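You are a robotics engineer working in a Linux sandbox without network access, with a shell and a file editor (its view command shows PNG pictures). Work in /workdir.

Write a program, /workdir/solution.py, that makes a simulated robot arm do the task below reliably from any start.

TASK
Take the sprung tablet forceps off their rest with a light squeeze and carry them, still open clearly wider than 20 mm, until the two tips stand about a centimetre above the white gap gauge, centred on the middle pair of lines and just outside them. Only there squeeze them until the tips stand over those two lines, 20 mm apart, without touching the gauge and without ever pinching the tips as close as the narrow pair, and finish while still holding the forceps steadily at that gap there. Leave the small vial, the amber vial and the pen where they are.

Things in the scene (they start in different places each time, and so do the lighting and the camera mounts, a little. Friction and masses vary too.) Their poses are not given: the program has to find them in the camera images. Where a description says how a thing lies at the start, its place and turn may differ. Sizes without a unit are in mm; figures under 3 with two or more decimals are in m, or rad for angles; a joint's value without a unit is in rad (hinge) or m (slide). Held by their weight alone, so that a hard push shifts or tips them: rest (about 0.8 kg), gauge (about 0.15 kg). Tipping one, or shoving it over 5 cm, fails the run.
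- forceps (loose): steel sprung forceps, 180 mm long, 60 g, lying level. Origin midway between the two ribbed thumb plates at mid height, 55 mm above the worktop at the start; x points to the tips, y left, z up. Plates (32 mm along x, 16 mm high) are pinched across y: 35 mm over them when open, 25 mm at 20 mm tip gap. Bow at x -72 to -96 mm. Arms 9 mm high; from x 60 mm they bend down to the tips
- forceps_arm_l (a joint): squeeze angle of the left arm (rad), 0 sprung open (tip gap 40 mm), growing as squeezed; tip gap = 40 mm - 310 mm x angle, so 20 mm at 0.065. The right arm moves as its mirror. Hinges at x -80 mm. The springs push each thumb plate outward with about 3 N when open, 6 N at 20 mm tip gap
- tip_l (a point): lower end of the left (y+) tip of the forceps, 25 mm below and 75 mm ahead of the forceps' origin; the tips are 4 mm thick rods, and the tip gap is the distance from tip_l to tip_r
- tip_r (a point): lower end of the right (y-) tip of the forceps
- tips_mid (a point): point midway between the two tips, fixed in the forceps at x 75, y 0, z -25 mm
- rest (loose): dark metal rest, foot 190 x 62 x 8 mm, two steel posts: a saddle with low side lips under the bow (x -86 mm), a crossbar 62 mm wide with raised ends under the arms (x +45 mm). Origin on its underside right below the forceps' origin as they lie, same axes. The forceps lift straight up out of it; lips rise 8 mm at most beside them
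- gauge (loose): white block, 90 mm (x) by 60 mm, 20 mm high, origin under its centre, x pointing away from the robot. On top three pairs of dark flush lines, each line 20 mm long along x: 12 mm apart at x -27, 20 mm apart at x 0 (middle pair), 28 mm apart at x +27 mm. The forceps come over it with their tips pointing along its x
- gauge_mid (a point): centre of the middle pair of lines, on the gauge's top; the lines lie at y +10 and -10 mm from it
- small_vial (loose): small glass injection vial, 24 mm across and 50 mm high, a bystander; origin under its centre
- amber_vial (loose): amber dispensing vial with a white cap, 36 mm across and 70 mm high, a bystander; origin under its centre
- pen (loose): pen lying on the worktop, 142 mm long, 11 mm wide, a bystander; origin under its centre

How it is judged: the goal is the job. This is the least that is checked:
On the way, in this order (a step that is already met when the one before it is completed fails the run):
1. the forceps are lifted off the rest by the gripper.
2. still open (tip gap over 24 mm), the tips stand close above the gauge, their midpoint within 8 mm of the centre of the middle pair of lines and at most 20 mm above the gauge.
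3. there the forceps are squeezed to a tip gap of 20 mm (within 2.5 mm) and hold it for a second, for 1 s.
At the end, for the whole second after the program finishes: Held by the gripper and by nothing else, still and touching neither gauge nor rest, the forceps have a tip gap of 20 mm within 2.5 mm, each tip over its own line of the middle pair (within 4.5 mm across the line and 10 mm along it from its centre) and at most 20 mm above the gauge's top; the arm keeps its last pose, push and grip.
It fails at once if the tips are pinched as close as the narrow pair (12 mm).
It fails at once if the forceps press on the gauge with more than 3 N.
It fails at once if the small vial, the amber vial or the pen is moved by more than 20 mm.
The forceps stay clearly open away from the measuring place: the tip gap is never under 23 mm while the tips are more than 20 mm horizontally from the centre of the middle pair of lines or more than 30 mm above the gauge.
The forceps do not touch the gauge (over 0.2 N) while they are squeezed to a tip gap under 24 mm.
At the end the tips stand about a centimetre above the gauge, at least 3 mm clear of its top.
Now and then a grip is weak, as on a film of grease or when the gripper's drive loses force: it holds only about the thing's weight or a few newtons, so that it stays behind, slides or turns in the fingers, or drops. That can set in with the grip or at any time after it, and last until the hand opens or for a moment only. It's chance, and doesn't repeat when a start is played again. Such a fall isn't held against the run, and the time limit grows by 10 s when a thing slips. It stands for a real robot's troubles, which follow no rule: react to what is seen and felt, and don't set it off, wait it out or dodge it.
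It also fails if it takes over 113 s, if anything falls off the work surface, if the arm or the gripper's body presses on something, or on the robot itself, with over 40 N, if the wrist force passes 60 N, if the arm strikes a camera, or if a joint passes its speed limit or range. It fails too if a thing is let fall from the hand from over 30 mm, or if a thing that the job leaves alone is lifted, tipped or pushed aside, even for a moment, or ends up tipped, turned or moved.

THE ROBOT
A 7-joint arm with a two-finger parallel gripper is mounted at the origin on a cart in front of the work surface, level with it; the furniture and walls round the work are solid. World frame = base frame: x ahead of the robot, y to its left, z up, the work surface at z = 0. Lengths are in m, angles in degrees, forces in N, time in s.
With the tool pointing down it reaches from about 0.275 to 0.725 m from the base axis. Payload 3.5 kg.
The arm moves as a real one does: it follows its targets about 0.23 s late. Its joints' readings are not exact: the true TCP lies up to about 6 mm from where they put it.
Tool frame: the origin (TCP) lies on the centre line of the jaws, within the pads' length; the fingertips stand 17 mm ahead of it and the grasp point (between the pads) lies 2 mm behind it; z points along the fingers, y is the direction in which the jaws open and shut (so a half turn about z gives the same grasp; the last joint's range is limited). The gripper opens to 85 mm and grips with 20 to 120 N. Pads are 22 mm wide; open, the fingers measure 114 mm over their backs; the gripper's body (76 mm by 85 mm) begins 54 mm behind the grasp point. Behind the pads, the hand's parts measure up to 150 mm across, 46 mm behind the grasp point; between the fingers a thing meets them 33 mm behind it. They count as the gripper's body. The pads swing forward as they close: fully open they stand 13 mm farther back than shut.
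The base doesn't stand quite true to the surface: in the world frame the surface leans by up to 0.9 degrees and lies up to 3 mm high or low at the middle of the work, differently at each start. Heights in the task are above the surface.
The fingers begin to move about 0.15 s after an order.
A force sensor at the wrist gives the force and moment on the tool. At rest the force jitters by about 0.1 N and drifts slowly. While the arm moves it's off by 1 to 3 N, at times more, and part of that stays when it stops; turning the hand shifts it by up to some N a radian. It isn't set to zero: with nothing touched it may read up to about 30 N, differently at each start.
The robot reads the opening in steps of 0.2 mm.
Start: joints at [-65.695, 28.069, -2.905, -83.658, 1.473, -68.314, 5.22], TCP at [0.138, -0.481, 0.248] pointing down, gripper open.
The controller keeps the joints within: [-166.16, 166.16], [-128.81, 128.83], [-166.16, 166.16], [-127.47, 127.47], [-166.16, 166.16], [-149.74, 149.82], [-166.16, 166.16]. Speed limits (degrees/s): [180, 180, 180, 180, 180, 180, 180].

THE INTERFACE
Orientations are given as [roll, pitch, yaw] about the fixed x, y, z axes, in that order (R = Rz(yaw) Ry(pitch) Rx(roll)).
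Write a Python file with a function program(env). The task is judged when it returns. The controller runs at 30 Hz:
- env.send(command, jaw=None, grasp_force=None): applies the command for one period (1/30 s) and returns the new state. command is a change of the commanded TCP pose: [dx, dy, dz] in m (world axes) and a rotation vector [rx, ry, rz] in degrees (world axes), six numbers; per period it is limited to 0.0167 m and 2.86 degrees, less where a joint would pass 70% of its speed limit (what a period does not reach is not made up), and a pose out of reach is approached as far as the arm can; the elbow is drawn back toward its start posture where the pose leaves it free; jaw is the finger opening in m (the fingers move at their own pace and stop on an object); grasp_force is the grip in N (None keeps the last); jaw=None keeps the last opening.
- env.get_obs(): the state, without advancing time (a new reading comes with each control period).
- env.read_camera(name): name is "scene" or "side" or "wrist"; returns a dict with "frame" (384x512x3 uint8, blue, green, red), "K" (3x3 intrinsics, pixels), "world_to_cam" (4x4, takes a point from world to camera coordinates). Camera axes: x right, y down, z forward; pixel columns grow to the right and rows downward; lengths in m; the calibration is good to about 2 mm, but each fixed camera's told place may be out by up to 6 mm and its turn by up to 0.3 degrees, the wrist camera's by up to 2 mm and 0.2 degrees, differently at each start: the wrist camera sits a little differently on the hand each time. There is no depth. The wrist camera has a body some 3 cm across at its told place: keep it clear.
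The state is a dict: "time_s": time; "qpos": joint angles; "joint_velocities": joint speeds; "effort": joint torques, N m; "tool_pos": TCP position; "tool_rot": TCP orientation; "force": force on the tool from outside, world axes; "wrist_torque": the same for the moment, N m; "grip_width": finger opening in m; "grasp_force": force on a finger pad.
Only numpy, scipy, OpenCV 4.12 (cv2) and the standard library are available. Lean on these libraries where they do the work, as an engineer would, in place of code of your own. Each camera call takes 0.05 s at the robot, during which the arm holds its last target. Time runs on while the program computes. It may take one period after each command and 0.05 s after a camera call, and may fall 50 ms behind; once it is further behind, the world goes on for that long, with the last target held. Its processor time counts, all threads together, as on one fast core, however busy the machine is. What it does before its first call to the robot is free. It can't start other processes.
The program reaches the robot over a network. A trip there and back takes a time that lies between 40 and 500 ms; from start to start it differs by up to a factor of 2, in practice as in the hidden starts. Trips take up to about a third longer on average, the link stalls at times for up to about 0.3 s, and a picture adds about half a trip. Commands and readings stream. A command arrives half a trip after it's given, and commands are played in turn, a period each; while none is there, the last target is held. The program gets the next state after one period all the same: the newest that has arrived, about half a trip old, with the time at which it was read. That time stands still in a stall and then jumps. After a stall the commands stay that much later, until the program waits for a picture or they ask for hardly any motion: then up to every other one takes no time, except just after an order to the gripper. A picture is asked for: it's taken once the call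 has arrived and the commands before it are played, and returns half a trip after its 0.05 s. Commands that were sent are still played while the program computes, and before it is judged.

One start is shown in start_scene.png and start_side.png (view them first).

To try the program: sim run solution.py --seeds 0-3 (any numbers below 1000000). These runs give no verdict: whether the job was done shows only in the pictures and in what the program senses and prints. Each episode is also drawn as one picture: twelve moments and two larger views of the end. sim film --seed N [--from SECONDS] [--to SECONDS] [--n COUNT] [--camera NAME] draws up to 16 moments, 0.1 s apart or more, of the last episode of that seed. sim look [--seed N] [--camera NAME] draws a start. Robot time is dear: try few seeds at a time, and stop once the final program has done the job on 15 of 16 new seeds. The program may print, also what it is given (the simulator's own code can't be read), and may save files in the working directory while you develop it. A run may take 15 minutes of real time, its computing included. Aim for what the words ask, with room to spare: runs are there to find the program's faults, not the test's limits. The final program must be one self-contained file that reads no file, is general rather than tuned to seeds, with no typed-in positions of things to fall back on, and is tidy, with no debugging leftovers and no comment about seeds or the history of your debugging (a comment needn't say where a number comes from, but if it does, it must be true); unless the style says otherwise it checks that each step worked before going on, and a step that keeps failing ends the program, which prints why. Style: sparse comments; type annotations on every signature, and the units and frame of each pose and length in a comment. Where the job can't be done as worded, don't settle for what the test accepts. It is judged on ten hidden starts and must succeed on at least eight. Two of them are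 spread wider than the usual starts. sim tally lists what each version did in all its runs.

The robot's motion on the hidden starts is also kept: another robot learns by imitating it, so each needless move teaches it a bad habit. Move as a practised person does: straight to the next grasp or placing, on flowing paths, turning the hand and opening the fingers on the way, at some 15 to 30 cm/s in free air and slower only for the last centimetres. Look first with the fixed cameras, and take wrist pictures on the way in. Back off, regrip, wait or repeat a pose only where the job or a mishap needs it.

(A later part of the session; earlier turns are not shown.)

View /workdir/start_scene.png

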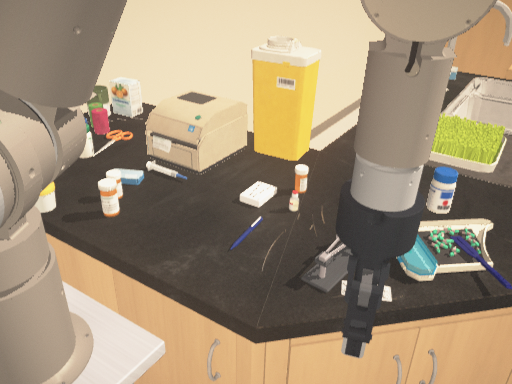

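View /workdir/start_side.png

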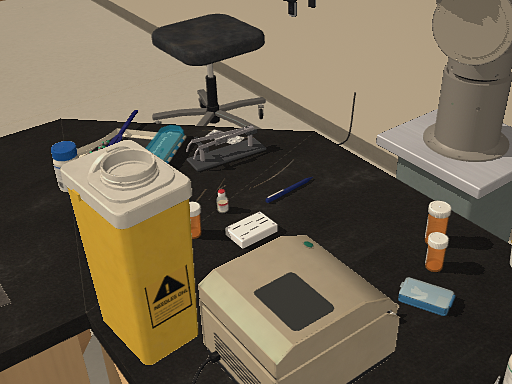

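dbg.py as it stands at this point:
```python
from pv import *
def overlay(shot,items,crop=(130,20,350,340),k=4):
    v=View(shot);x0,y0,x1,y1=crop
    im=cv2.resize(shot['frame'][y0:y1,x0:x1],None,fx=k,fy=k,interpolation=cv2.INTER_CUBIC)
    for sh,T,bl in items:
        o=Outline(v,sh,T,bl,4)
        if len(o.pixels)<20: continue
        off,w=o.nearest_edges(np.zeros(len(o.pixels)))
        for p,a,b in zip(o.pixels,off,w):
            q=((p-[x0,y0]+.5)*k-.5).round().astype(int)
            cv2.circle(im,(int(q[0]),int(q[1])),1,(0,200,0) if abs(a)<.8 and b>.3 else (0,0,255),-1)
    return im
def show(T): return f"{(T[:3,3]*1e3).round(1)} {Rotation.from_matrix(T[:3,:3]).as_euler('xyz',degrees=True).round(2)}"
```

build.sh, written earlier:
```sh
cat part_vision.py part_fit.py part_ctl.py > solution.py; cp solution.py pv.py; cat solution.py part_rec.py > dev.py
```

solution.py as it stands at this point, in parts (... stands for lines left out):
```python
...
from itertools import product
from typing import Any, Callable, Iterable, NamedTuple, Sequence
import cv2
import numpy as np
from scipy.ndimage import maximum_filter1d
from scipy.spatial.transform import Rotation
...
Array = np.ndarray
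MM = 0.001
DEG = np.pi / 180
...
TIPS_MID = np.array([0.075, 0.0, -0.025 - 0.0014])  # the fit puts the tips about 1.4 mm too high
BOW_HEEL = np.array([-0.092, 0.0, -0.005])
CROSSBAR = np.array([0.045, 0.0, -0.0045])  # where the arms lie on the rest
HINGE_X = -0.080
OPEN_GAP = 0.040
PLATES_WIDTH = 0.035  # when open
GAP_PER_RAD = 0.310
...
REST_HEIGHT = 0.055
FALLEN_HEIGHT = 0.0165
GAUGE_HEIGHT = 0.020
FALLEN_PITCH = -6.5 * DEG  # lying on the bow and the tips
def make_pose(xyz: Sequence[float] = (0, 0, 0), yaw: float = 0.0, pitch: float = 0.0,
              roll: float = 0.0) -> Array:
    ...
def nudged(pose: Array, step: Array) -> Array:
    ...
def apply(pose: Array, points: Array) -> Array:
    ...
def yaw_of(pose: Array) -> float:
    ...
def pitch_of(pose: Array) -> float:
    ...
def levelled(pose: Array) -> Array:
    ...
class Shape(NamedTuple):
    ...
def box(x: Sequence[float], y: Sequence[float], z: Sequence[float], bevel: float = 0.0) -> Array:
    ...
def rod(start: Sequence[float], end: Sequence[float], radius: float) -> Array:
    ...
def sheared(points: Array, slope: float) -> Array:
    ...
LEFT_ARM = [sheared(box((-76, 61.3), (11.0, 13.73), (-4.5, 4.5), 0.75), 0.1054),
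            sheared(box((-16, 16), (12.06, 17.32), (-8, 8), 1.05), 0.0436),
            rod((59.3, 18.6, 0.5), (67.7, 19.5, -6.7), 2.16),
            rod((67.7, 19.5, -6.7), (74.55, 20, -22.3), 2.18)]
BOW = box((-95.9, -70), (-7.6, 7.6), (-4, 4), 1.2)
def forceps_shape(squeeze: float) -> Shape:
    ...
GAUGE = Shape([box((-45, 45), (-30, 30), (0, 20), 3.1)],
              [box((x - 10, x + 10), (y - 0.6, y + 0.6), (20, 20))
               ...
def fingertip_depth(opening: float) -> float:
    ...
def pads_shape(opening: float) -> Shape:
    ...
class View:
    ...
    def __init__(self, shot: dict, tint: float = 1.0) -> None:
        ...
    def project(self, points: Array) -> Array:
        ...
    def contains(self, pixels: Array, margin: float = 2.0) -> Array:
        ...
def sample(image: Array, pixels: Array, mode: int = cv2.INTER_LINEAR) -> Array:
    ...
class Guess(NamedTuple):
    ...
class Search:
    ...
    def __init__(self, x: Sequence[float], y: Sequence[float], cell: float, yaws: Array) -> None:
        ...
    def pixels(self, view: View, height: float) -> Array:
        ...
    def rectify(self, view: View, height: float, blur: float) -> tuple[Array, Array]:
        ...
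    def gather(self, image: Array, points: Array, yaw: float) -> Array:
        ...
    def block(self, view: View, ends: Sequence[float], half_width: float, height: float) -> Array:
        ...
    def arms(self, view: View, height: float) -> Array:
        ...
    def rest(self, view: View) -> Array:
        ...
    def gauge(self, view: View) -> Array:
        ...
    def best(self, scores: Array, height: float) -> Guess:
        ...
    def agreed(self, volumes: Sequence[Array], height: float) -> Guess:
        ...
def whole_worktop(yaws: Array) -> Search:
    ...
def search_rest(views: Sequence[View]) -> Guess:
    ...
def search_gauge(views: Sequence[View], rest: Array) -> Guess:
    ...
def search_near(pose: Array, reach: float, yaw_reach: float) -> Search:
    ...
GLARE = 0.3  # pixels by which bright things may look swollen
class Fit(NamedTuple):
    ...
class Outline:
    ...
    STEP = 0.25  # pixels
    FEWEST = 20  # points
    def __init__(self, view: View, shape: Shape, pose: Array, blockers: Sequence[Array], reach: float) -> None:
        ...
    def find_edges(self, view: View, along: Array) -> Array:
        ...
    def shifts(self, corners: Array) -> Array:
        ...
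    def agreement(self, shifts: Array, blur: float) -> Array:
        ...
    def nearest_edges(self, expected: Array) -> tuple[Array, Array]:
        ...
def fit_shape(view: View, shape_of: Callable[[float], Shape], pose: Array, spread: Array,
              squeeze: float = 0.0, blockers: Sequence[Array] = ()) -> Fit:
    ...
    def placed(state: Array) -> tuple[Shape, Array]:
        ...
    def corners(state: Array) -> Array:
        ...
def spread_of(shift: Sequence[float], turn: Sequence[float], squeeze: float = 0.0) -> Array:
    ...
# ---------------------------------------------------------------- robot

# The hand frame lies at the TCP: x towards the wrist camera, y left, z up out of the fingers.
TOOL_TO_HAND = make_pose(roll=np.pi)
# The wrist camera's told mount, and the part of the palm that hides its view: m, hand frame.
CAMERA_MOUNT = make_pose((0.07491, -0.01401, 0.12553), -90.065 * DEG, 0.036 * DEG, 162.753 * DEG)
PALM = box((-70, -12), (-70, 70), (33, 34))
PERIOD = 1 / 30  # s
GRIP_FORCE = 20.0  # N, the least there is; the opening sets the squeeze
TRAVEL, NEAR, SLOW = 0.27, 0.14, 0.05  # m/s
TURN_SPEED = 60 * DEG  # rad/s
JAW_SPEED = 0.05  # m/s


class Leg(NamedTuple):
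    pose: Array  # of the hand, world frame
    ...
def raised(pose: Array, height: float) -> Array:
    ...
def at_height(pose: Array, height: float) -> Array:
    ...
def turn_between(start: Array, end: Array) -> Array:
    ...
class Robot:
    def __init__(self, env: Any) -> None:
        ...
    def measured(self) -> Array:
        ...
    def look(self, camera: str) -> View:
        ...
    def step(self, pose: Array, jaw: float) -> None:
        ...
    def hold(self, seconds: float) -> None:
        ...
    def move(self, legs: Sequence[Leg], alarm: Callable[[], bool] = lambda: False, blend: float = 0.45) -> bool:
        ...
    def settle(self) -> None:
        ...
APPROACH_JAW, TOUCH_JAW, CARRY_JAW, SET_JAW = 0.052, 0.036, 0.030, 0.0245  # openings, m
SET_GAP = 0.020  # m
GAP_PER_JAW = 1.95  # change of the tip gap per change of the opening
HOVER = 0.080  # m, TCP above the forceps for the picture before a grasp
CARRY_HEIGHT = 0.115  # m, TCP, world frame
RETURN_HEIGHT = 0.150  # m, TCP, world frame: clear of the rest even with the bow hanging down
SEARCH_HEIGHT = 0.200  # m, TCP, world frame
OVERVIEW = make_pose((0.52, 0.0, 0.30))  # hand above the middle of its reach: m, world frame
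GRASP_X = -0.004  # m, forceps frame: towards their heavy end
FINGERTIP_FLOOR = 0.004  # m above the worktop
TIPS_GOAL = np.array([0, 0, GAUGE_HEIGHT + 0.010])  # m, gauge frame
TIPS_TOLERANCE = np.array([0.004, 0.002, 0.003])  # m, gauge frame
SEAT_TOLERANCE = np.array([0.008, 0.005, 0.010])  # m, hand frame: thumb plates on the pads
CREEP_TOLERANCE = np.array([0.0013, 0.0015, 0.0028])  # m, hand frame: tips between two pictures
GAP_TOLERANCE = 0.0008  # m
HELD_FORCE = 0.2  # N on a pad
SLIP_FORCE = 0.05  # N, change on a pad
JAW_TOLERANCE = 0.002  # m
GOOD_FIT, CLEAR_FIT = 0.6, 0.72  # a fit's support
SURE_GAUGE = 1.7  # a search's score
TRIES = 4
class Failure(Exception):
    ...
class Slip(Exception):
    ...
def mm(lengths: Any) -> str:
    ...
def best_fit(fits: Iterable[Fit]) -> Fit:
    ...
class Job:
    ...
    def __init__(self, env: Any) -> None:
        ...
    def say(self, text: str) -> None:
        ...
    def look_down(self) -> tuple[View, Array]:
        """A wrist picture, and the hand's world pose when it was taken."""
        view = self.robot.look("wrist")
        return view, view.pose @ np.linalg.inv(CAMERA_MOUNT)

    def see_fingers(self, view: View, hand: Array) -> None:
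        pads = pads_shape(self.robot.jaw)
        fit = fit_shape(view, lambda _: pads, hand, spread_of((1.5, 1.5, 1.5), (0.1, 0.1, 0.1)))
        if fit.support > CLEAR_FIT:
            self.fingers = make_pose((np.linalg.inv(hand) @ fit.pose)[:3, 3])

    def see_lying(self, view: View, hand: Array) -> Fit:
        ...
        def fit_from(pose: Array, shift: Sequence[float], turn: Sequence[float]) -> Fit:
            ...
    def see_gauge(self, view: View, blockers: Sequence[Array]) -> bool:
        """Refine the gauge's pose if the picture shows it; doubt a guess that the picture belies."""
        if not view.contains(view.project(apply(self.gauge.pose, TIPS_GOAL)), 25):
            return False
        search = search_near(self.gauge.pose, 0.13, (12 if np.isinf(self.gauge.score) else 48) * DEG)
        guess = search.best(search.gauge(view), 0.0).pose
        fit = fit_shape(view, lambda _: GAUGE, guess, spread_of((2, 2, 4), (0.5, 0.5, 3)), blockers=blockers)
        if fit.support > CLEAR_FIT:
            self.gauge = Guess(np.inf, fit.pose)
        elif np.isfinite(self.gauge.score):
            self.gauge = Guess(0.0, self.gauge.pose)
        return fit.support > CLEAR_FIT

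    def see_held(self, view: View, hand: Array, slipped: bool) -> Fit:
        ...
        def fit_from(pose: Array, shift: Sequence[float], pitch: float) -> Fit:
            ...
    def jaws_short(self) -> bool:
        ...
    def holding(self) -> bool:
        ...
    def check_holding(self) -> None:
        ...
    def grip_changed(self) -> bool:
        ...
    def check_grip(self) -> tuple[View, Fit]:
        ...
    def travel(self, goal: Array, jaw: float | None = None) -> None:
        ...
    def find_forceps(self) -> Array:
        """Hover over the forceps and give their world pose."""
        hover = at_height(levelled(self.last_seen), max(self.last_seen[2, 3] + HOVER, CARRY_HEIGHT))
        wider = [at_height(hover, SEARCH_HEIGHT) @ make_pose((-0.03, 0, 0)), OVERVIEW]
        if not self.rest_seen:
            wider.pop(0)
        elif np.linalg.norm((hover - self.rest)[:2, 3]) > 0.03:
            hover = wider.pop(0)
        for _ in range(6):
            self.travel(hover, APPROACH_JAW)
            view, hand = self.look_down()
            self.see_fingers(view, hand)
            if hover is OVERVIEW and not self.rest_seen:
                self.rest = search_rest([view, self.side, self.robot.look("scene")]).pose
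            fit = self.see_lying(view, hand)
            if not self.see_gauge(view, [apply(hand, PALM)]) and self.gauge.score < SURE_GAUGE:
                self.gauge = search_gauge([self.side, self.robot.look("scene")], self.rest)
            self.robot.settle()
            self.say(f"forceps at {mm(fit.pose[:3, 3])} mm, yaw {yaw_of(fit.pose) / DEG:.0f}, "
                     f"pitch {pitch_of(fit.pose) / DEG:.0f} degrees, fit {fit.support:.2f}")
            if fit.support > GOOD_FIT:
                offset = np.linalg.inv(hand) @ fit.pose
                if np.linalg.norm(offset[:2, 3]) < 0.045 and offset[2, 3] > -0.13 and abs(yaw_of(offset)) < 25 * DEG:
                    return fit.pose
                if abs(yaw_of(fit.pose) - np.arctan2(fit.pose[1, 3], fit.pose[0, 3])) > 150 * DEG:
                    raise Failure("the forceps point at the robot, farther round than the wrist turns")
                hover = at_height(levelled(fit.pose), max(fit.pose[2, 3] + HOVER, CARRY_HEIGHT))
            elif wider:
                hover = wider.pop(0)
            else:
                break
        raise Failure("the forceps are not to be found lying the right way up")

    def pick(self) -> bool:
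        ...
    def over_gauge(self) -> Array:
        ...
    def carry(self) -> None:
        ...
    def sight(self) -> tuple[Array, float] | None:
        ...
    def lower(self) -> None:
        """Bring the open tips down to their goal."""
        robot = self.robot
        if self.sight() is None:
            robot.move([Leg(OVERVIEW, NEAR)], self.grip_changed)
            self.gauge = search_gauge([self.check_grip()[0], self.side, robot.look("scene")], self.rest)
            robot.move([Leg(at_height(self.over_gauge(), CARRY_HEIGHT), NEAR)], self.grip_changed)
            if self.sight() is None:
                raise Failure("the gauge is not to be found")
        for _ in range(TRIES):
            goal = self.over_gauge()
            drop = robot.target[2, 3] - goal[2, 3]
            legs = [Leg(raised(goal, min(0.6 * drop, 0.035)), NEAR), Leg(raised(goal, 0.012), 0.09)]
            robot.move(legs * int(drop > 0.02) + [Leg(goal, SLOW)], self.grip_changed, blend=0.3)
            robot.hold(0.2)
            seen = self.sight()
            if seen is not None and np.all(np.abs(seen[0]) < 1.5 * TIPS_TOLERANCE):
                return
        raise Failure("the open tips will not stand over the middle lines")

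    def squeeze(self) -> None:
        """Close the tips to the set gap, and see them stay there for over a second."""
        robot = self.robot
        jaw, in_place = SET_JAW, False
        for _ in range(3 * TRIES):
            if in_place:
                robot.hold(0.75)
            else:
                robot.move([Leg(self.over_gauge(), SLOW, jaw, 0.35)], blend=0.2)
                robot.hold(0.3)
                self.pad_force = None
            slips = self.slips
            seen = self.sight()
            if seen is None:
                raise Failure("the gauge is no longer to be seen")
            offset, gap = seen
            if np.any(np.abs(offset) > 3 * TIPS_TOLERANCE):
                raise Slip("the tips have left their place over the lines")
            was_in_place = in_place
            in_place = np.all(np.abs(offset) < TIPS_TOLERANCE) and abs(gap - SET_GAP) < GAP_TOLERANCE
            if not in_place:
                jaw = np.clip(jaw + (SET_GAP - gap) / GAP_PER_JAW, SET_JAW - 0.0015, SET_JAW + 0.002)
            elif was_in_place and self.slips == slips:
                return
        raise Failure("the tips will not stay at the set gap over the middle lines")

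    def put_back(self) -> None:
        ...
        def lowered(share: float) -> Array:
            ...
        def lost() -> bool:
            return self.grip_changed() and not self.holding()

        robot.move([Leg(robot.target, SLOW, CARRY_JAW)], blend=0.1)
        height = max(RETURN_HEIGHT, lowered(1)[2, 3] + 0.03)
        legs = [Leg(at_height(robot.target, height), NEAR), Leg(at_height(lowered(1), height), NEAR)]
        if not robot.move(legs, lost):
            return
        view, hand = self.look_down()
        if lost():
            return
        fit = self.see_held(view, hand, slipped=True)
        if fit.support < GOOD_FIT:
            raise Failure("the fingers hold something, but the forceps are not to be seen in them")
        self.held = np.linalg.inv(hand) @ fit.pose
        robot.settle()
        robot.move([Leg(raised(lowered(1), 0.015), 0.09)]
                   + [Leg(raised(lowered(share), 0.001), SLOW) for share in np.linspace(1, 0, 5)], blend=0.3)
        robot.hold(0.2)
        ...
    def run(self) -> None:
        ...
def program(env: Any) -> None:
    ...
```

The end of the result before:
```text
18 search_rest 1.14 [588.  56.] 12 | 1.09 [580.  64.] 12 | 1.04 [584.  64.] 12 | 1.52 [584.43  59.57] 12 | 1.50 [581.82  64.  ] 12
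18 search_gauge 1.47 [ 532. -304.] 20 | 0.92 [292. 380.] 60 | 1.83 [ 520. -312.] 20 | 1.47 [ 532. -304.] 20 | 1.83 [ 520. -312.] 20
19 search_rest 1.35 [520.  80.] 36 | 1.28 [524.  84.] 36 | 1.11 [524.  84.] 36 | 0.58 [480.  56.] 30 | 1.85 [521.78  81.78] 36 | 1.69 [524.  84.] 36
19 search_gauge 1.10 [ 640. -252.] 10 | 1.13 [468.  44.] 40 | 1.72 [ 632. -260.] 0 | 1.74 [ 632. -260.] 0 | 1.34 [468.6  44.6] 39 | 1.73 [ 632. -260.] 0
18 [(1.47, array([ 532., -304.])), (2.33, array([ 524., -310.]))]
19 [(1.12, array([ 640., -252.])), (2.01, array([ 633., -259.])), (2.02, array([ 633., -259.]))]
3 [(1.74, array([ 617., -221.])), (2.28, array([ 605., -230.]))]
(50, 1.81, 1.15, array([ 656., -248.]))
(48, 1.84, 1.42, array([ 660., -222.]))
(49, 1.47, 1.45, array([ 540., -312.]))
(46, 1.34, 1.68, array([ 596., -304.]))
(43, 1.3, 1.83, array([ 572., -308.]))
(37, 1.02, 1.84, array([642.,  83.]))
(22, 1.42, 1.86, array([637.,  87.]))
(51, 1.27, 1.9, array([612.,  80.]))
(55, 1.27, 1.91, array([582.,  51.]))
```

```bash
cd /workdir; cat > t_50.py <<'E'
import pickle
from dbg import *
l,p=pickle.load(open('data/r19.pkl','rb'));print([(c['name'],round(c['obs']['time_s'],1),c['obs']['tool_pos'].round(3)) for c in p])
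W=[c for c in p if c['name']=='wrist'];cv2.imwrite('pics/o.png',np.hstack([c['frame'] for c in W[:4]]))
for c in W[1:2]:
  for t in (1,1.25):
    v=View(c,t);s=search_near(make_pose((.633,-.259,0)),.13,48*DEG);g=s.best(s.gauge(v),0);f=fit_shape(v,lambda _:GAUGE,g.pose,spread_of((2,2,4),(.5,.5,3)));print(g.score,show(g.pose),f.support,show(f.pose))
E
python t_50.py
```

View /workdir/pics/o.png

```text
[('side', 0.6, array([ 0.137, -0.477,  0.242])), ('scene', 1.3, array([ 0.137, -0.477,  0.242])), ('wrist', 5.3, array([0.521, 0.077, 0.141])), ('scene', 6.2, array([0.522, 0.078, 0.141])), ('wrist', 11.3, array([ 0.554, -0.257,  0.115])), ('wrist', 15.0, array([ 0.52 , -0.002,  0.299])), ('scene', 15.8, array([ 0.52 , -0.001,  0.3  ])), ('wrist', 19.5, array([ 0.56 , -0.26 ,  0.116])), ('wrist', 21.5, array([ 0.567, -0.27 ,  0.055])), ('wrist', 23.2, array([ 0.566, -0.269,  0.056])), ('wrist', 24.8, array([ 0.567, -0.268,  0.056]))]
1.7823405265808105 [ 643. -267.    0.] [ 0.  0. -0.] 0.6216293573379517 [ 6.437e+02 -2.692e+02 -5.000e-01] [-0.04  0.12  1.49]
1.7823405265808105 [ 643. -267.    0.] [ 0.  0. -0.] 0.6216293573379517 [ 6.437e+02 -2.692e+02 -5.000e-01] [-0.04  0.12  1.49]
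```

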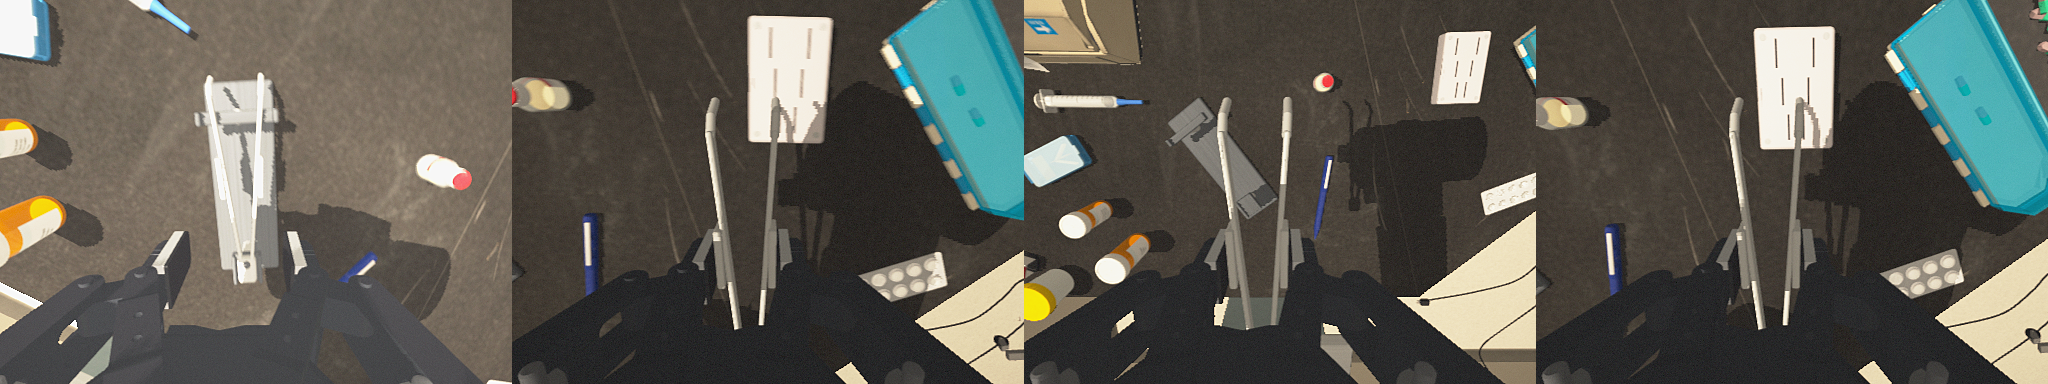

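```bash
cd /workdir; python - <<'E'
def rep(a,b,n=1):
    global s
    assert s.count(a)==n,a
    s=s.replace(a,b)
s=open('part_ctl.py').read()
rep('''        view = self.robot.look("wrist")
''','''        self.robot.hold(ARM_LAG)  # or the picture is blurred
        view = self.robot.look("wrist")
''')
rep("PERIOD = 1 / 30  # s\n","PERIOD = 1 / 30  # s\nARM_LAG = 0.23  # s\n")
rep("            robot.hold(0.2)\n            seen","            seen")
rep("                robot.hold(0.3)\n","")
rep("robot.hold(0.75)","robot.hold(0.6)")
rep('''        robot.hold(0.2)
        self.last_seen''','''        robot.hold(ARM_LAG)
        self.last_seen''')
rep('''        if fit.support > CLEAR_FIT:
            self.gauge =''','''        if fit.support > GOOD_FIT:
            self.gauge =''')
rep("        return fit.support > CLEAR_FIT\n","        return fit.support > GOOD_FIT\n")
open('part_ctl.py','w').write(s)
E
bash build.sh; sim run solution.py --seeds 1000-1003
```

```text
seed 1000: ran (14.73 s, 0.24 s of it while the program computed)
  peaks (forces smoothed over 0.04 s; joint_speed as a share of its limit): {'wrist_N': 1.54, 'joint_speed': 0.2}
  printed:
      3.9 s  forceps at 476.8 -310.3 58.1 mm, yaw -6, pitch -1 degrees, fit 0.77
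      8.5 s  tips at -0.7 1.9 72.1 mm from the middle lines' centre, gap 30.8 mm, pitch -0 degrees, fit 0.84, 4.13 N on the pads
     10.3 s  tips at -0.0 0.8 10.7 mm from the middle lines' centre, gap 30.8 mm, pitch -1 degrees, fit 0.86, 4.13 N on the pads
     11.7 s  tips at 0.3 0.1 10.5 mm from the middle lines' centre, gap 20.0 mm, pitch -1 degrees, fit 0.84, 7.26 N on the pads
     13.1 s  tips at 0.2 0.1 10.9 mm from the middle lines' centre, gap 19.9 mm, pitch -2 degrees, fit 0.83, 7.26 N on the pads
     13.1 s  done
seed 1001: ran (17.96 s, 0.24 s of it while the program computed)
  peaks (forces smoothed over 0.04 s; joint_speed as a share of its limit): {'wrist_N': 1.76, 'joint_speed': 0.18}
  printed:
      5.6 s  forceps at 542.6 -18.0 56.6 mm, yaw -10, pitch -0 degrees, fit 0.83
     10.8 s  tips at -4.1 9.8 69.1 mm from the middle lines' centre, gap 30.9 mm, pitch -0 degrees, fit 0.90, 4.11 N on the pads
     12.9 s  tips at 0.2 -0.4 10.1 mm from the middle lines' centre, gap 31.0 mm, pitch -0 degrees, fit 0.90, 4.11 N on the pads
     14.5 s  tips at 0.0 0.0 10.0 mm from the middle lines' centre, gap 20.1 mm, pitch -0 degrees, fit 0.88, 7.48 N on the pads
     16.1 s  tips at -0.0 0.1 9.8 mm from the middle lines' centre, gap 20.1 mm, pitch -0 degrees, fit 0.89, 7.48 N on the pads
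     16.1 s  done
seed 1002: ran (16.98 s, 0.25 s of it while the program computed)
  peaks (forces smoothed over 0.04 s; joint_speed as a share of its limit): {'wrist_N': 1.42, 'joint_speed': 0.19}
  printed:
      4.6 s  forceps at 460.6 -308.3 61.7 mm, yaw -6, pitch -0 degrees, fit 0.83
      9.8 s  tips at -5.6 4.8 67.2 mm from the middle lines' centre, gap 30.8 mm, pitch -0 degrees, fit 0.87, 4.15 N on the pads
     11.9 s  tips at -0.0 1.2 10.1 mm from the middle lines' centre, gap 30.8 mm, pitch -0 degrees, fit 0.89, 4.15 N on the pads
     13.5 s  tips at -0.3 -0.1 9.0 mm from the middle lines' centre, gap 20.0 mm, pitch -1 degrees, fit 0.87, 7.33 N on the pads
     15.2 s  tips at -0.3 0.2 9.9 mm from the middle lines' centre, gap 19.9 mm, pitch -1 degrees, fit 0.87, 7.33 N on the pads
     15.2 s  done
seed 1003: ran (17.71 s, 0.46 s of it while the program computed)
  peaks (forces smoothed over 0.04 s; joint_speed as a share of its limit): {'wrist_N': 1.55, 'joint_speed': 0.22}
  printed:
      5.6 s  forceps at 632.8 -50.3 57.5 mm, yaw -9, pitch -0 degrees, fit 0.83
     10.5 s  tips at 3.1 5.5 69.6 mm from the middle lines' centre, gap 30.9 mm, pitch -0 degrees, fit 0.85, 4.11 N on the pads
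     12.6 s  tips at 0.1 -0.1 10.3 mm from the middle lines' centre, gap 30.9 mm, pitch -0 degrees, fit 0.83, 4.11 N on the pads
     14.2 s  tips at 0.6 -0.6 10.5 mm from the middle lines' centre, gap 20.0 mm, pitch -1 degrees, fit 0.84, 7.48 N on the pads
     15.9 s  tips at 0.4 -0.5 10.2 mm from the middle lines' centre, gap 20.0 mm, pitch -1 degrees, fit 0.83, 7.48 N on the pads
     15.9 s  done
seed 1000 drawn, picture: /workdir/pics/film_29_1000.png
seed 1001 drawn, picture: /workdir/pics/film_29_1001.png
seed 1002 drawn, picture: /workdir/pics/film_29_1002.png
seed 1003 drawn, picture: /workdir/pics/film_29_1003.png
4 run
```

```bash
cd /workdir; sim run solution.py --seeds 1004-1009
```

View /workdir/pics/film_29_1002.png

```text
seed 1004: ran (17.72 s, 0.36 s of it while the program computed)
  peaks (forces smoothed over 0.04 s; joint_speed as a share of its limit): {'wrist_N': 1.6, 'joint_speed': 0.21}
  printed:
      5.8 s  forceps at 627.1 103.4 60.7 mm, yaw 6, pitch -0 degrees, fit 0.80
     10.9 s  tips at 5.4 7.1 71.2 mm from the middle lines' centre, gap 30.9 mm, pitch -0 degrees, fit 0.89, 4.11 N on the pads
     12.9 s  tips at 0.7 -1.2 10.9 mm from the middle lines' centre, gap 30.9 mm, pitch -0 degrees, fit 0.88, 4.11 N on the pads
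     14.4 s  tips at 0.3 -0.3 9.9 mm from the middle lines' centre, gap 20.1 mm, pitch -1 degrees, fit 0.88, 7.45 N on the pads
     16.0 s  tips at -0.0 -0.1 9.9 mm from the middle lines' centre, gap 20.1 mm, pitch -1 degrees, fit 0.89, 7.45 N on the pads
     16.0 s  done
seed 1005: ran (18.57 s, 0.33 s of it while the program computed)
  peaks (forces smoothed over 0.04 s; joint_speed as a share of its limit): {'wrist_N': 1.55, 'joint_speed': 0.21}
  printed:
      6.0 s  forceps at 638.2 85.9 57.9 mm, yaw 6, pitch -0 degrees, fit 0.80
     11.2 s  tips at 0.1 9.9 71.4 mm from the middle lines' centre, gap 31.0 mm, pitch -0 degrees, fit 0.86, 4.10 N on the pads
     13.4 s  tips at -0.5 -0.7 10.1 mm from the middle lines' centre, gap 30.7 mm, pitch -0 degrees, fit 0.83, 4.10 N on the pads
     15.1 s  tips at 0.5 -0.1 9.8 mm from the middle lines' centre, gap 19.9 mm, pitch -0 degrees, fit 0.84, 7.36 N on the pads
     16.8 s  tips at 0.2 -0.1 9.9 mm from the middle lines' centre, gap 19.9 mm, pitch -0 degrees, fit 0.83, 7.36 N on the pads
     16.8 s  done
seed 1006: ran (14.65 s, 0.23 s of it while the program computed)
  peaks (forces smoothed over 0.04 s; joint_speed as a share of its limit): {'wrist_N': 1.44, 'joint_speed': 0.16}
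  printed:
      4.2 s  forceps at 487.9 -157.2 56.2 mm, yaw -19, pitch -0 degrees, fit 0.85
      8.7 s  tips at 3.6 14.2 63.3 mm from the middle lines' centre, gap 30.8 mm, pitch -1 degrees, fit 0.88, 4.17 N on the pads
     10.4 s  tips at 0.0 0.4 10.3 mm from the middle lines' centre, gap 30.8 mm, pitch -1 degrees, fit 0.89, 4.16 N on the pads
     11.7 s  tips at 0.5 0.6 10.0 mm from the middle lines' centre, gap 20.0 mm, pitch -1 degrees, fit 0.87, 7.38 N on the pads
     13.1 s  tips at 0.2 0.4 10.3 mm from the middle lines' centre, gap 20.0 mm, pitch -1 degrees, fit 0.86, 7.38 N on the pads
     13.1 s  done
seed 1007: ran (15.15 s, 0.23 s of it while the program computed)
  peaks (forces smoothed over 0.04 s; joint_speed as a share of its limit): {'wrist_N': 1.53, 'joint_speed': 0.17}
  printed:
      4.0 s  forceps at 555.3 -284.7 58.4 mm, yaw -27, pitch -0 degrees, fit 0.78
      8.9 s  tips at -7.6 -12.7 69.5 mm from the middle lines' centre, gap 30.9 mm, pitch -1 degrees, fit 0.88, 4.09 N on the pads
     10.9 s  tips at 0.1 1.6 10.7 mm from the middle lines' centre, gap 31.0 mm, pitch -1 degrees, fit 0.86, 4.09 N on the pads
     12.2 s  tips at 0.2 0.5 10.8 mm from the middle lines' centre, gap 20.1 mm, pitch -2 degrees, fit 0.85, 7.38 N on the pads
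     13.6 s  tips at 0.3 0.4 11.3 mm from the middle lines' centre, gap 20.1 mm, pitch -3 degrees, fit 0.85, 7.38 N on the pads
     13.6 s  done
seed 1008: ran (17.45 s, 0.32 s of it while the program computed)
  peaks (forces smoothed over 0.04 s; joint_speed as a share of its limit): {'wrist_N': 1.48, 'joint_speed': 0.34}
  printed:
      4.9 s  forceps at 541.2 -247.5 58.2 mm, yaw 33, pitch -0 degrees, fit 0.83
     10.2 s  tips at 1.2 -4.6 68.3 mm from the middle lines' centre, gap 30.9 mm, pitch -0 degrees, fit 0.85, 4.07 N on the pads
     12.4 s  tips at -0.5 1.0 10.3 mm from the middle lines' centre, gap 30.8 mm, pitch -1 degrees, fit 0.85, 4.06 N on the pads
     13.9 s  tips at -0.3 -0.5 9.9 mm from the middle lines' centre, gap 19.9 mm, pitch -1 degrees, fit 0.84, 7.34 N on the pads
     15.7 s  tips at -0.1 -0.1 10.2 mm from the middle lines' centre, gap 19.9 mm, pitch -1 degrees, fit 0.83, 7.34 N on the pads
     15.7 s  done
seed 1009: ran (15.64 s, 0.33 s of it while the program computed)
  peaks (forces smoothed over 0.04 s; joint_speed as a share of its limit): {'wrist_N': 1.43, 'joint_speed': 0.19}
  printed:
      5.2 s  forceps at 531.4 -59.0 56.3 mm, yaw -10, pitch -0 degrees, fit 0.85
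      9.4 s  tips at 3.8 8.0 68.5 mm from the middle lines' centre, gap 30.8 mm, pitch -1 degrees, fit 0.88, 4.14 N on the pads
     11.2 s  tips at -0.2 -1.5 10.2 mm from the middle lines' centre, gap 30.9 mm, pitch -1 degrees, fit 0.87, 4.14 N on the pads
     12.6 s  tips at 0.1 -0.1 9.9 mm from the middle lines' centre, gap 19.9 mm, pitch -1 degrees, fit 0.88, 7.51 N on the pads
     14.0 s  tips at -0.0 -0.1 10.1 mm from the middle lines' centre, gap 19.9 mm, pitch -1 degrees, fit 0.88, 7.51 N on the pads
     14.0 s  done
seed 1004 drawn, picture: /workdir/pics/film_35_1004.png
seed 1005 drawn, picture: /workdir/pics/film_35_1005.png
seed 1006 drawn, picture: /workdir/pics/film_35_1006.png
seed 1007 drawn, picture: /workdir/pics/film_35_1007.png
seed 1008 drawn, picture: /workdir/pics/film_35_1008.png
seed 1009 drawn, picture: /workdir/pics/film_35_1009.png
6 run
```

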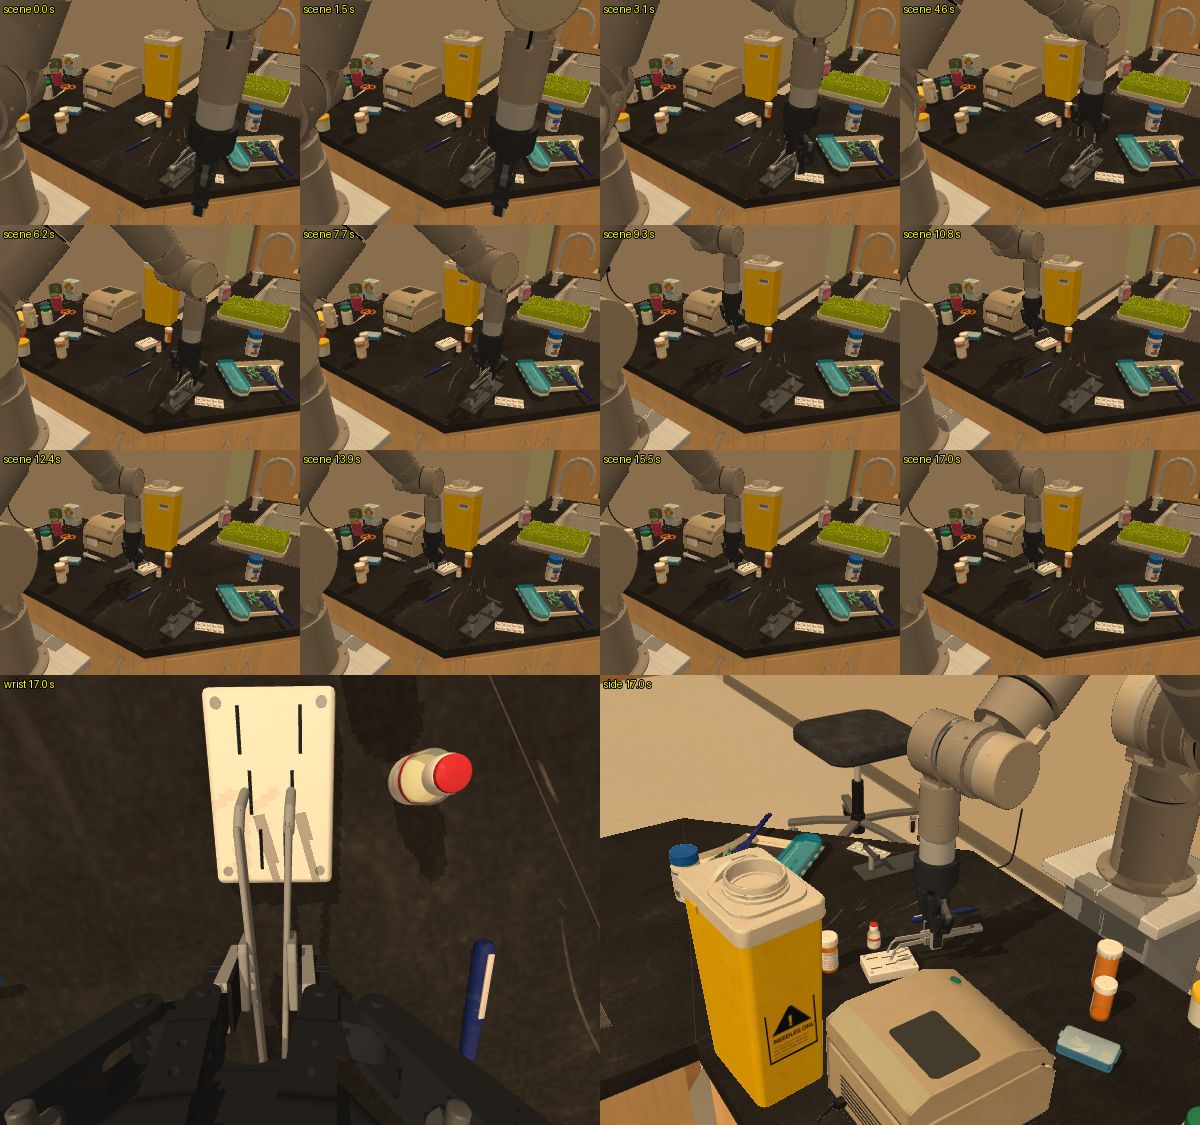

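```bash
cd /workdir; sim run solution.py --seeds 1010-1015; sim tally
```

```text
seed 1010: ran (15.77 s, 0.49 s of it while the program computed)
  peaks (forces smoothed over 0.04 s; joint_speed as a share of its limit): {'wrist_N': 1.51, 'joint_speed': 0.24}
  printed:
      5.0 s  forceps at 575.6 -173.8 57.7 mm, yaw 5, pitch -0 degrees, fit 0.84
      9.5 s  tips at 0.6 6.0 67.2 mm from the middle lines' centre, gap 30.9 mm, pitch -0 degrees, fit 0.86, 4.09 N on the pads
     11.4 s  tips at -0.6 1.2 10.1 mm from the middle lines' centre, gap 30.8 mm, pitch -1 degrees, fit 0.86, 4.09 N on the pads
     12.7 s  tips at 0.1 -0.0 10.2 mm from the middle lines' centre, gap 20.1 mm, pitch -1 degrees, fit 0.87, 7.43 N on the pads
     14.2 s  tips at -0.2 0.0 10.3 mm from the middle lines' centre, gap 20.1 mm, pitch -1 degrees, fit 0.86, 7.43 N on the pads
     14.2 s  done
seed 1011: ran (15.74 s, 0.34 s of it while the program computed)
  peaks (forces smoothed over 0.04 s; joint_speed as a share of its limit): {'wrist_N': 1.44, 'joint_speed': 0.18}
  printed:
      4.1 s  forceps at 467.0 -274.9 57.3 mm, yaw -40, pitch -0 degrees, fit 0.82
      9.2 s  tips at 0.9 8.7 66.1 mm from the middle lines' centre, gap 30.9 mm, pitch -0 degrees, fit 0.87, 4.12 N on the pads
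     11.2 s  tips at -1.4 1.0 9.2 mm from the middle lines' centre, gap 31.0 mm, pitch -0 degrees, fit 0.84, 4.12 N on the pads
     12.6 s  tips at -0.3 0.2 10.4 mm from the middle lines' centre, gap 20.0 mm, pitch -1 degrees, fit 0.84, 7.49 N on the pads
     14.1 s  tips at -0.3 0.1 10.4 mm from the middle lines' centre, gap 20.0 mm, pitch -1 degrees, fit 0.84, 7.49 N on the pads
     14.1 s  done
seed 1012: ran (18.01 s, 0.5 s of it while the program computed)
  peaks (forces smoothed over 0.04 s; joint_speed as a share of its limit): {'wrist_N': 1.61, 'joint_speed': 0.2}
  printed:
      5.9 s  forceps at 640.1 55.8 58.5 mm, yaw 11, pitch -0 degrees, fit 0.84
     10.7 s  tips at -1.1 3.4 64.1 mm from the middle lines' centre, gap 30.8 mm, pitch -1 degrees, fit 0.88, 4.09 N on the pads
     12.8 s  tips at 0.2 -0.3 10.4 mm from the middle lines' centre, gap 30.8 mm, pitch -1 degrees, fit 0.87, 4.09 N on the pads
     14.4 s  tips at -0.6 0.0 9.3 mm from the middle lines' centre, gap 20.0 mm, pitch -1 degrees, fit 0.85, 7.33 N on the pads
     16.2 s  tips at -0.3 -0.1 10.2 mm from the middle lines' centre, gap 19.9 mm, pitch -1 degrees, fit 0.85, 7.33 N on the pads
     16.2 s  done
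seed 1013: ran (16.62 s, 0.26 s of it while the program computed)
  peaks (forces smoothed over 0.04 s; joint_speed as a share of its limit): {'wrist_N': 1.49, 'joint_speed': 0.3}
  printed:
      5.2 s  forceps at 586.8 31.2 57.3 mm, yaw -18, pitch -0 degrees, fit 0.76
     10.1 s  tips at -8.5 5.1 71.5 mm from the middle lines' centre, gap 30.8 mm, pitch -0 degrees, fit 0.88, 4.13 N on the pads
     12.0 s  tips at 0.2 0.0 10.2 mm from the middle lines' centre, gap 30.9 mm, pitch -0 degrees, fit 0.89, 4.13 N on the pads
     13.4 s  tips at 0.8 -0.3 10.2 mm from the middle lines' centre, gap 20.1 mm, pitch -1 degrees, fit 0.85, 7.46 N on the pads
     14.9 s  tips at 0.5 -0.2 10.3 mm from the middle lines' centre, gap 20.0 mm, pitch -1 degrees, fit 0.86, 7.46 N on the pads
     14.9 s  done
seed 1014: ran (15.98 s, 0.24 s of it while the program computed)
  peaks (forces smoothed over 0.04 s; joint_speed as a share of its limit): {'wrist_N': 1.51, 'joint_speed': 0.24}
  printed:
      4.6 s  forceps at 556.3 -153.3 57.4 mm, yaw 32, pitch -0 degrees, fit 0.85
      9.5 s  tips at -6.2 -0.5 71.0 mm from the middle lines' centre, gap 30.8 mm, pitch -0 degrees, fit 0.86, 4.11 N on the pads
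     11.4 s  tips at -0.1 0.5 10.9 mm from the middle lines' centre, gap 30.8 mm, pitch -1 degrees, fit 0.86, 4.11 N on the pads
     12.8 s  tips at -0.5 0.2 9.4 mm from the middle lines' centre, gap 20.1 mm, pitch -1 degrees, fit 0.87, 7.29 N on the pads
     14.3 s  tips at -0.4 0.1 9.4 mm from the middle lines' centre, gap 20.1 mm, pitch -1 degrees, fit 0.86, 7.29 N on the pads
     14.3 s  done
seed 1015: ran (15.83 s, 0.24 s of it while the program computed)
  peaks (forces smoothed over 0.04 s; joint_speed as a share of its limit): {'wrist_N': 1.57, 'joint_speed': 0.21}
  printed:
      4.5 s  forceps at 595.7 -242.7 58.9 mm, yaw 6, pitch -0 degrees, fit 0.79
      9.6 s  tips at -9.5 1.3 68.3 mm from the middle lines' centre, gap 30.8 mm, pitch -1 degrees, fit 0.87, 4.08 N on the pads
     11.4 s  tips at 0.4 0.3 10.4 mm from the middle lines' centre, gap 30.9 mm, pitch -1 degrees, fit 0.88, 4.08 N on the pads
     12.8 s  tips at 0.3 0.7 10.0 mm from the middle lines' centre, gap 20.1 mm, pitch -1 degrees, fit 0.87, 7.33 N on the pads
     14.2 s  tips at 0.4 0.6 10.1 mm from the middle lines' centre, gap 20.1 mm, pitch -2 degrees, fit 0.87, 7.32 N on the pads
     14.2 s  done
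seed 1010 drawn, picture: /workdir/pics/film_41_1010.png
seed 1011 drawn, picture: /workdir/pics/film_41_1011.png
seed 1012 drawn, picture: /workdir/pics/film_41_1012.png
seed 1013 drawn, picture: /workdir/pics/film_41_1013.png
seed 1014 drawn, picture: /workdir/pics/film_41_1014.png
seed 1015 drawn, picture: /workdir/pics/film_41_1015.png
6 run
versions 1-4: 8 runs
version 5, dev.py: 4 runs, on seeds 5-8; peak wrist force 7 N, highest fall 0 mm, largest shift of a thing to be left alone 0 mm
version 6, d1.py: 1 runs, on seeds 6; peak wrist force 5 N, highest fall 0 mm, largest shift of a thing to be left alone 0 mm
version 7, d2.py: 1 runs, on seeds 1; peak wrist force 11 N, highest fall 1 mm, largest shift of a thing to be left alone 0 mm
version 8, d3.py: 1 runs, on seeds 3; peak wrist force 10 N, highest fall 67 mm, largest shift of a thing to be left alone 14 mm
version 9, d1.py: 3 runs, on seeds 9-11; peak wrist force 6 N, highest fall 0 mm, largest shift of a thing to be left alone 0 mm
version 10, d2.py: 1 runs, on seeds 14; peak wrist force 8 N, highest fall 0 mm, largest shift of a thing to be left alone 0 mm
version 11, d3.py: 1 runs, on seeds 12; peak wrist force 4 N, highest fall 7 mm, largest shift of a thing to be left alone 0 mm
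version 12, d4.py: 1 runs, on seeds 13; peak wrist force 2 N, highest fall 6 mm, largest shift of a thing to be left alone 0 mm
version 13, d2.py: 1 runs, on seeds 14; peak wrist force 8 N, highest fall 0 mm, largest shift of a thing to be left alone 0 mm
version 14, dev.py: 2 runs, on seeds 49-50; peak wrist force 2 N, highest fall 0 mm, largest shift of a thing to be left alone 0 mm
version 15, d5.py: 1 runs, on seeds 15; peak wrist force 6 N, highest fall 0 mm, largest shift of a thing to be left alone 0 mm
version 16, solution.py as it stands: 16 runs, on seeds 1000-1015; peak wrist force 2 N, highest fall 0 mm, largest shift of a thing to be left alone 0 mm
```

```bash
cd /workdir; python -c "
import cv2,glob,numpy as np
f=sorted(glob.glob('pics/film_*_10??.png'),key=lambda s:s[-8:])
ims=[cv2.imread(x)[680:960,170:370] for x in f];print(len(ims))
cv2.imwrite('pics/o.png',np.vstack([np.hstack(ims[:8]),np.hstack(ims[8:])]))
import pickle
l,p=pickle.load(open('data/r10.pkl','rb'));W=[c for c in p if c['name']=='wrist']
cv2.imwrite('pics/o2.png',np.hstack([c['frame'] for c in W[:4]]))
"; grep -nE "open\(|pickle|seed|import " solution.py; awk 'length>120' solution.py | wc -l
```

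View /workdir/pics/o.png

View /workdir/pics/o2.png

```text
16
6:from itertools import product
7:from typing import Any, Callable, Iterable, NamedTuple, Sequence
9:import cv2
10:import numpy as np
11:from scipy.ndimage import maximum_filter1d
12:from scipy.spatial.transform import Rotation
0
```

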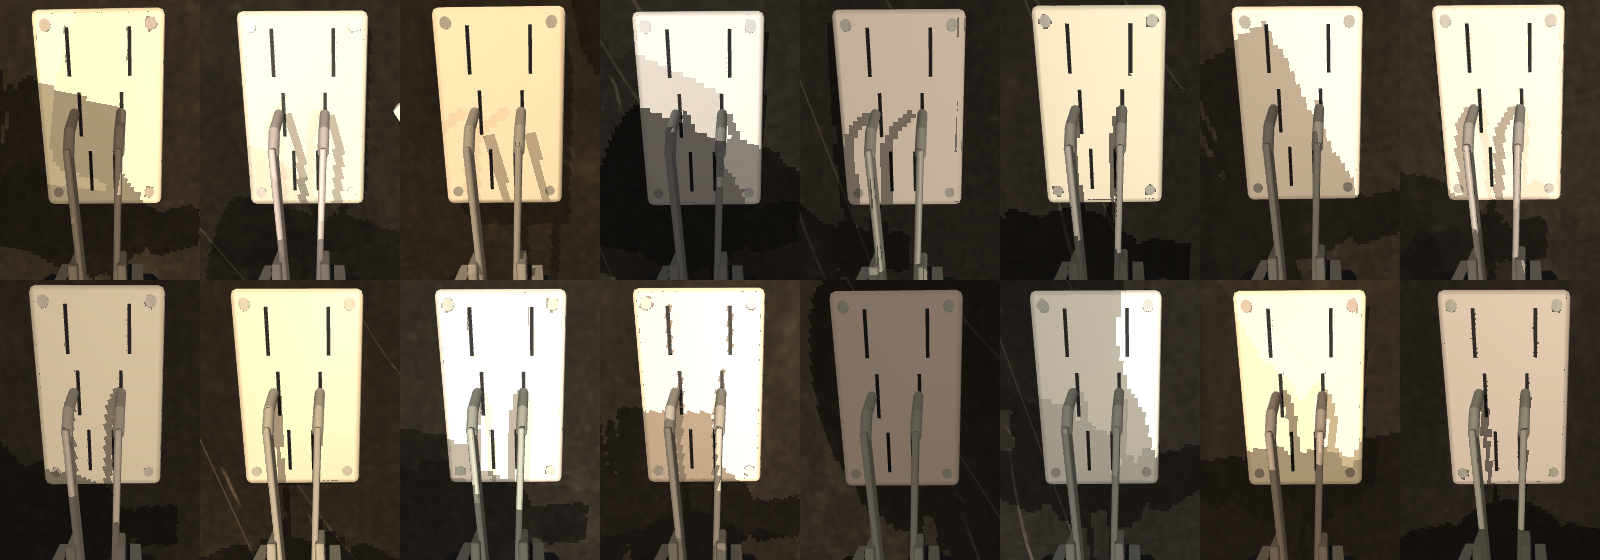

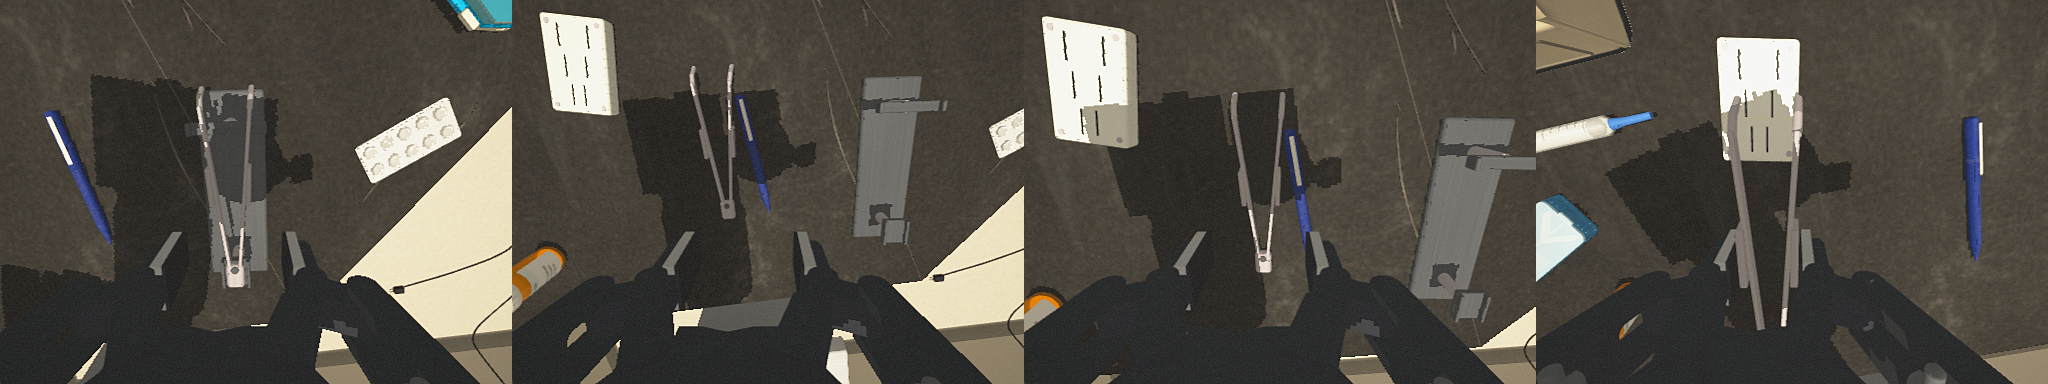

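```bash
cd /workdir; python -c "
import pickle,numpy as np,cv2
l,p=pickle.load(open('data/r10.pkl','rb'))
for c in [c for c in p if c['name']=='wrist'][:5]:
  f=c['frame'].astype(int);m=((f[...,0]>1.35*f[...,2]+8)&(f[...,0]>1.3*f[...,1])).astype(np.uint8)
  n,lab,st,_=cv2.connectedComponentsWithStats(cv2.morphologyEx(m,cv2.MORPH_CLOSE,np.ones((5,5))));k=1+st[1:,4].argmax();v,u=np.nonzero(lab==k)
  T=np.linalg.inv(c['world_to_cam']);r=np.c_[u,v,np.ones(len(u))]@np.linalg.inv(c['K']).T@T[:3,:3].T;P=T[:3,3]+r*((.004-T[2,3])/r[:,2])[:,None]
  print(round(c['obs']['time_s'],1),(P[P[:,0].argmax(),:2]*1e3).round(),(P[P[:,0].argmin(),:2]*1e3).round())
"
```

```text
3.6 [540. -68.] [401. -80.]
9.8 [540. -64.] [401. -77.]
12.0 [540. -65.] [421. -71.]
17.0 [540. -75.] [401. -78.]
19.1 [605. 217.] [596. 215.]
```

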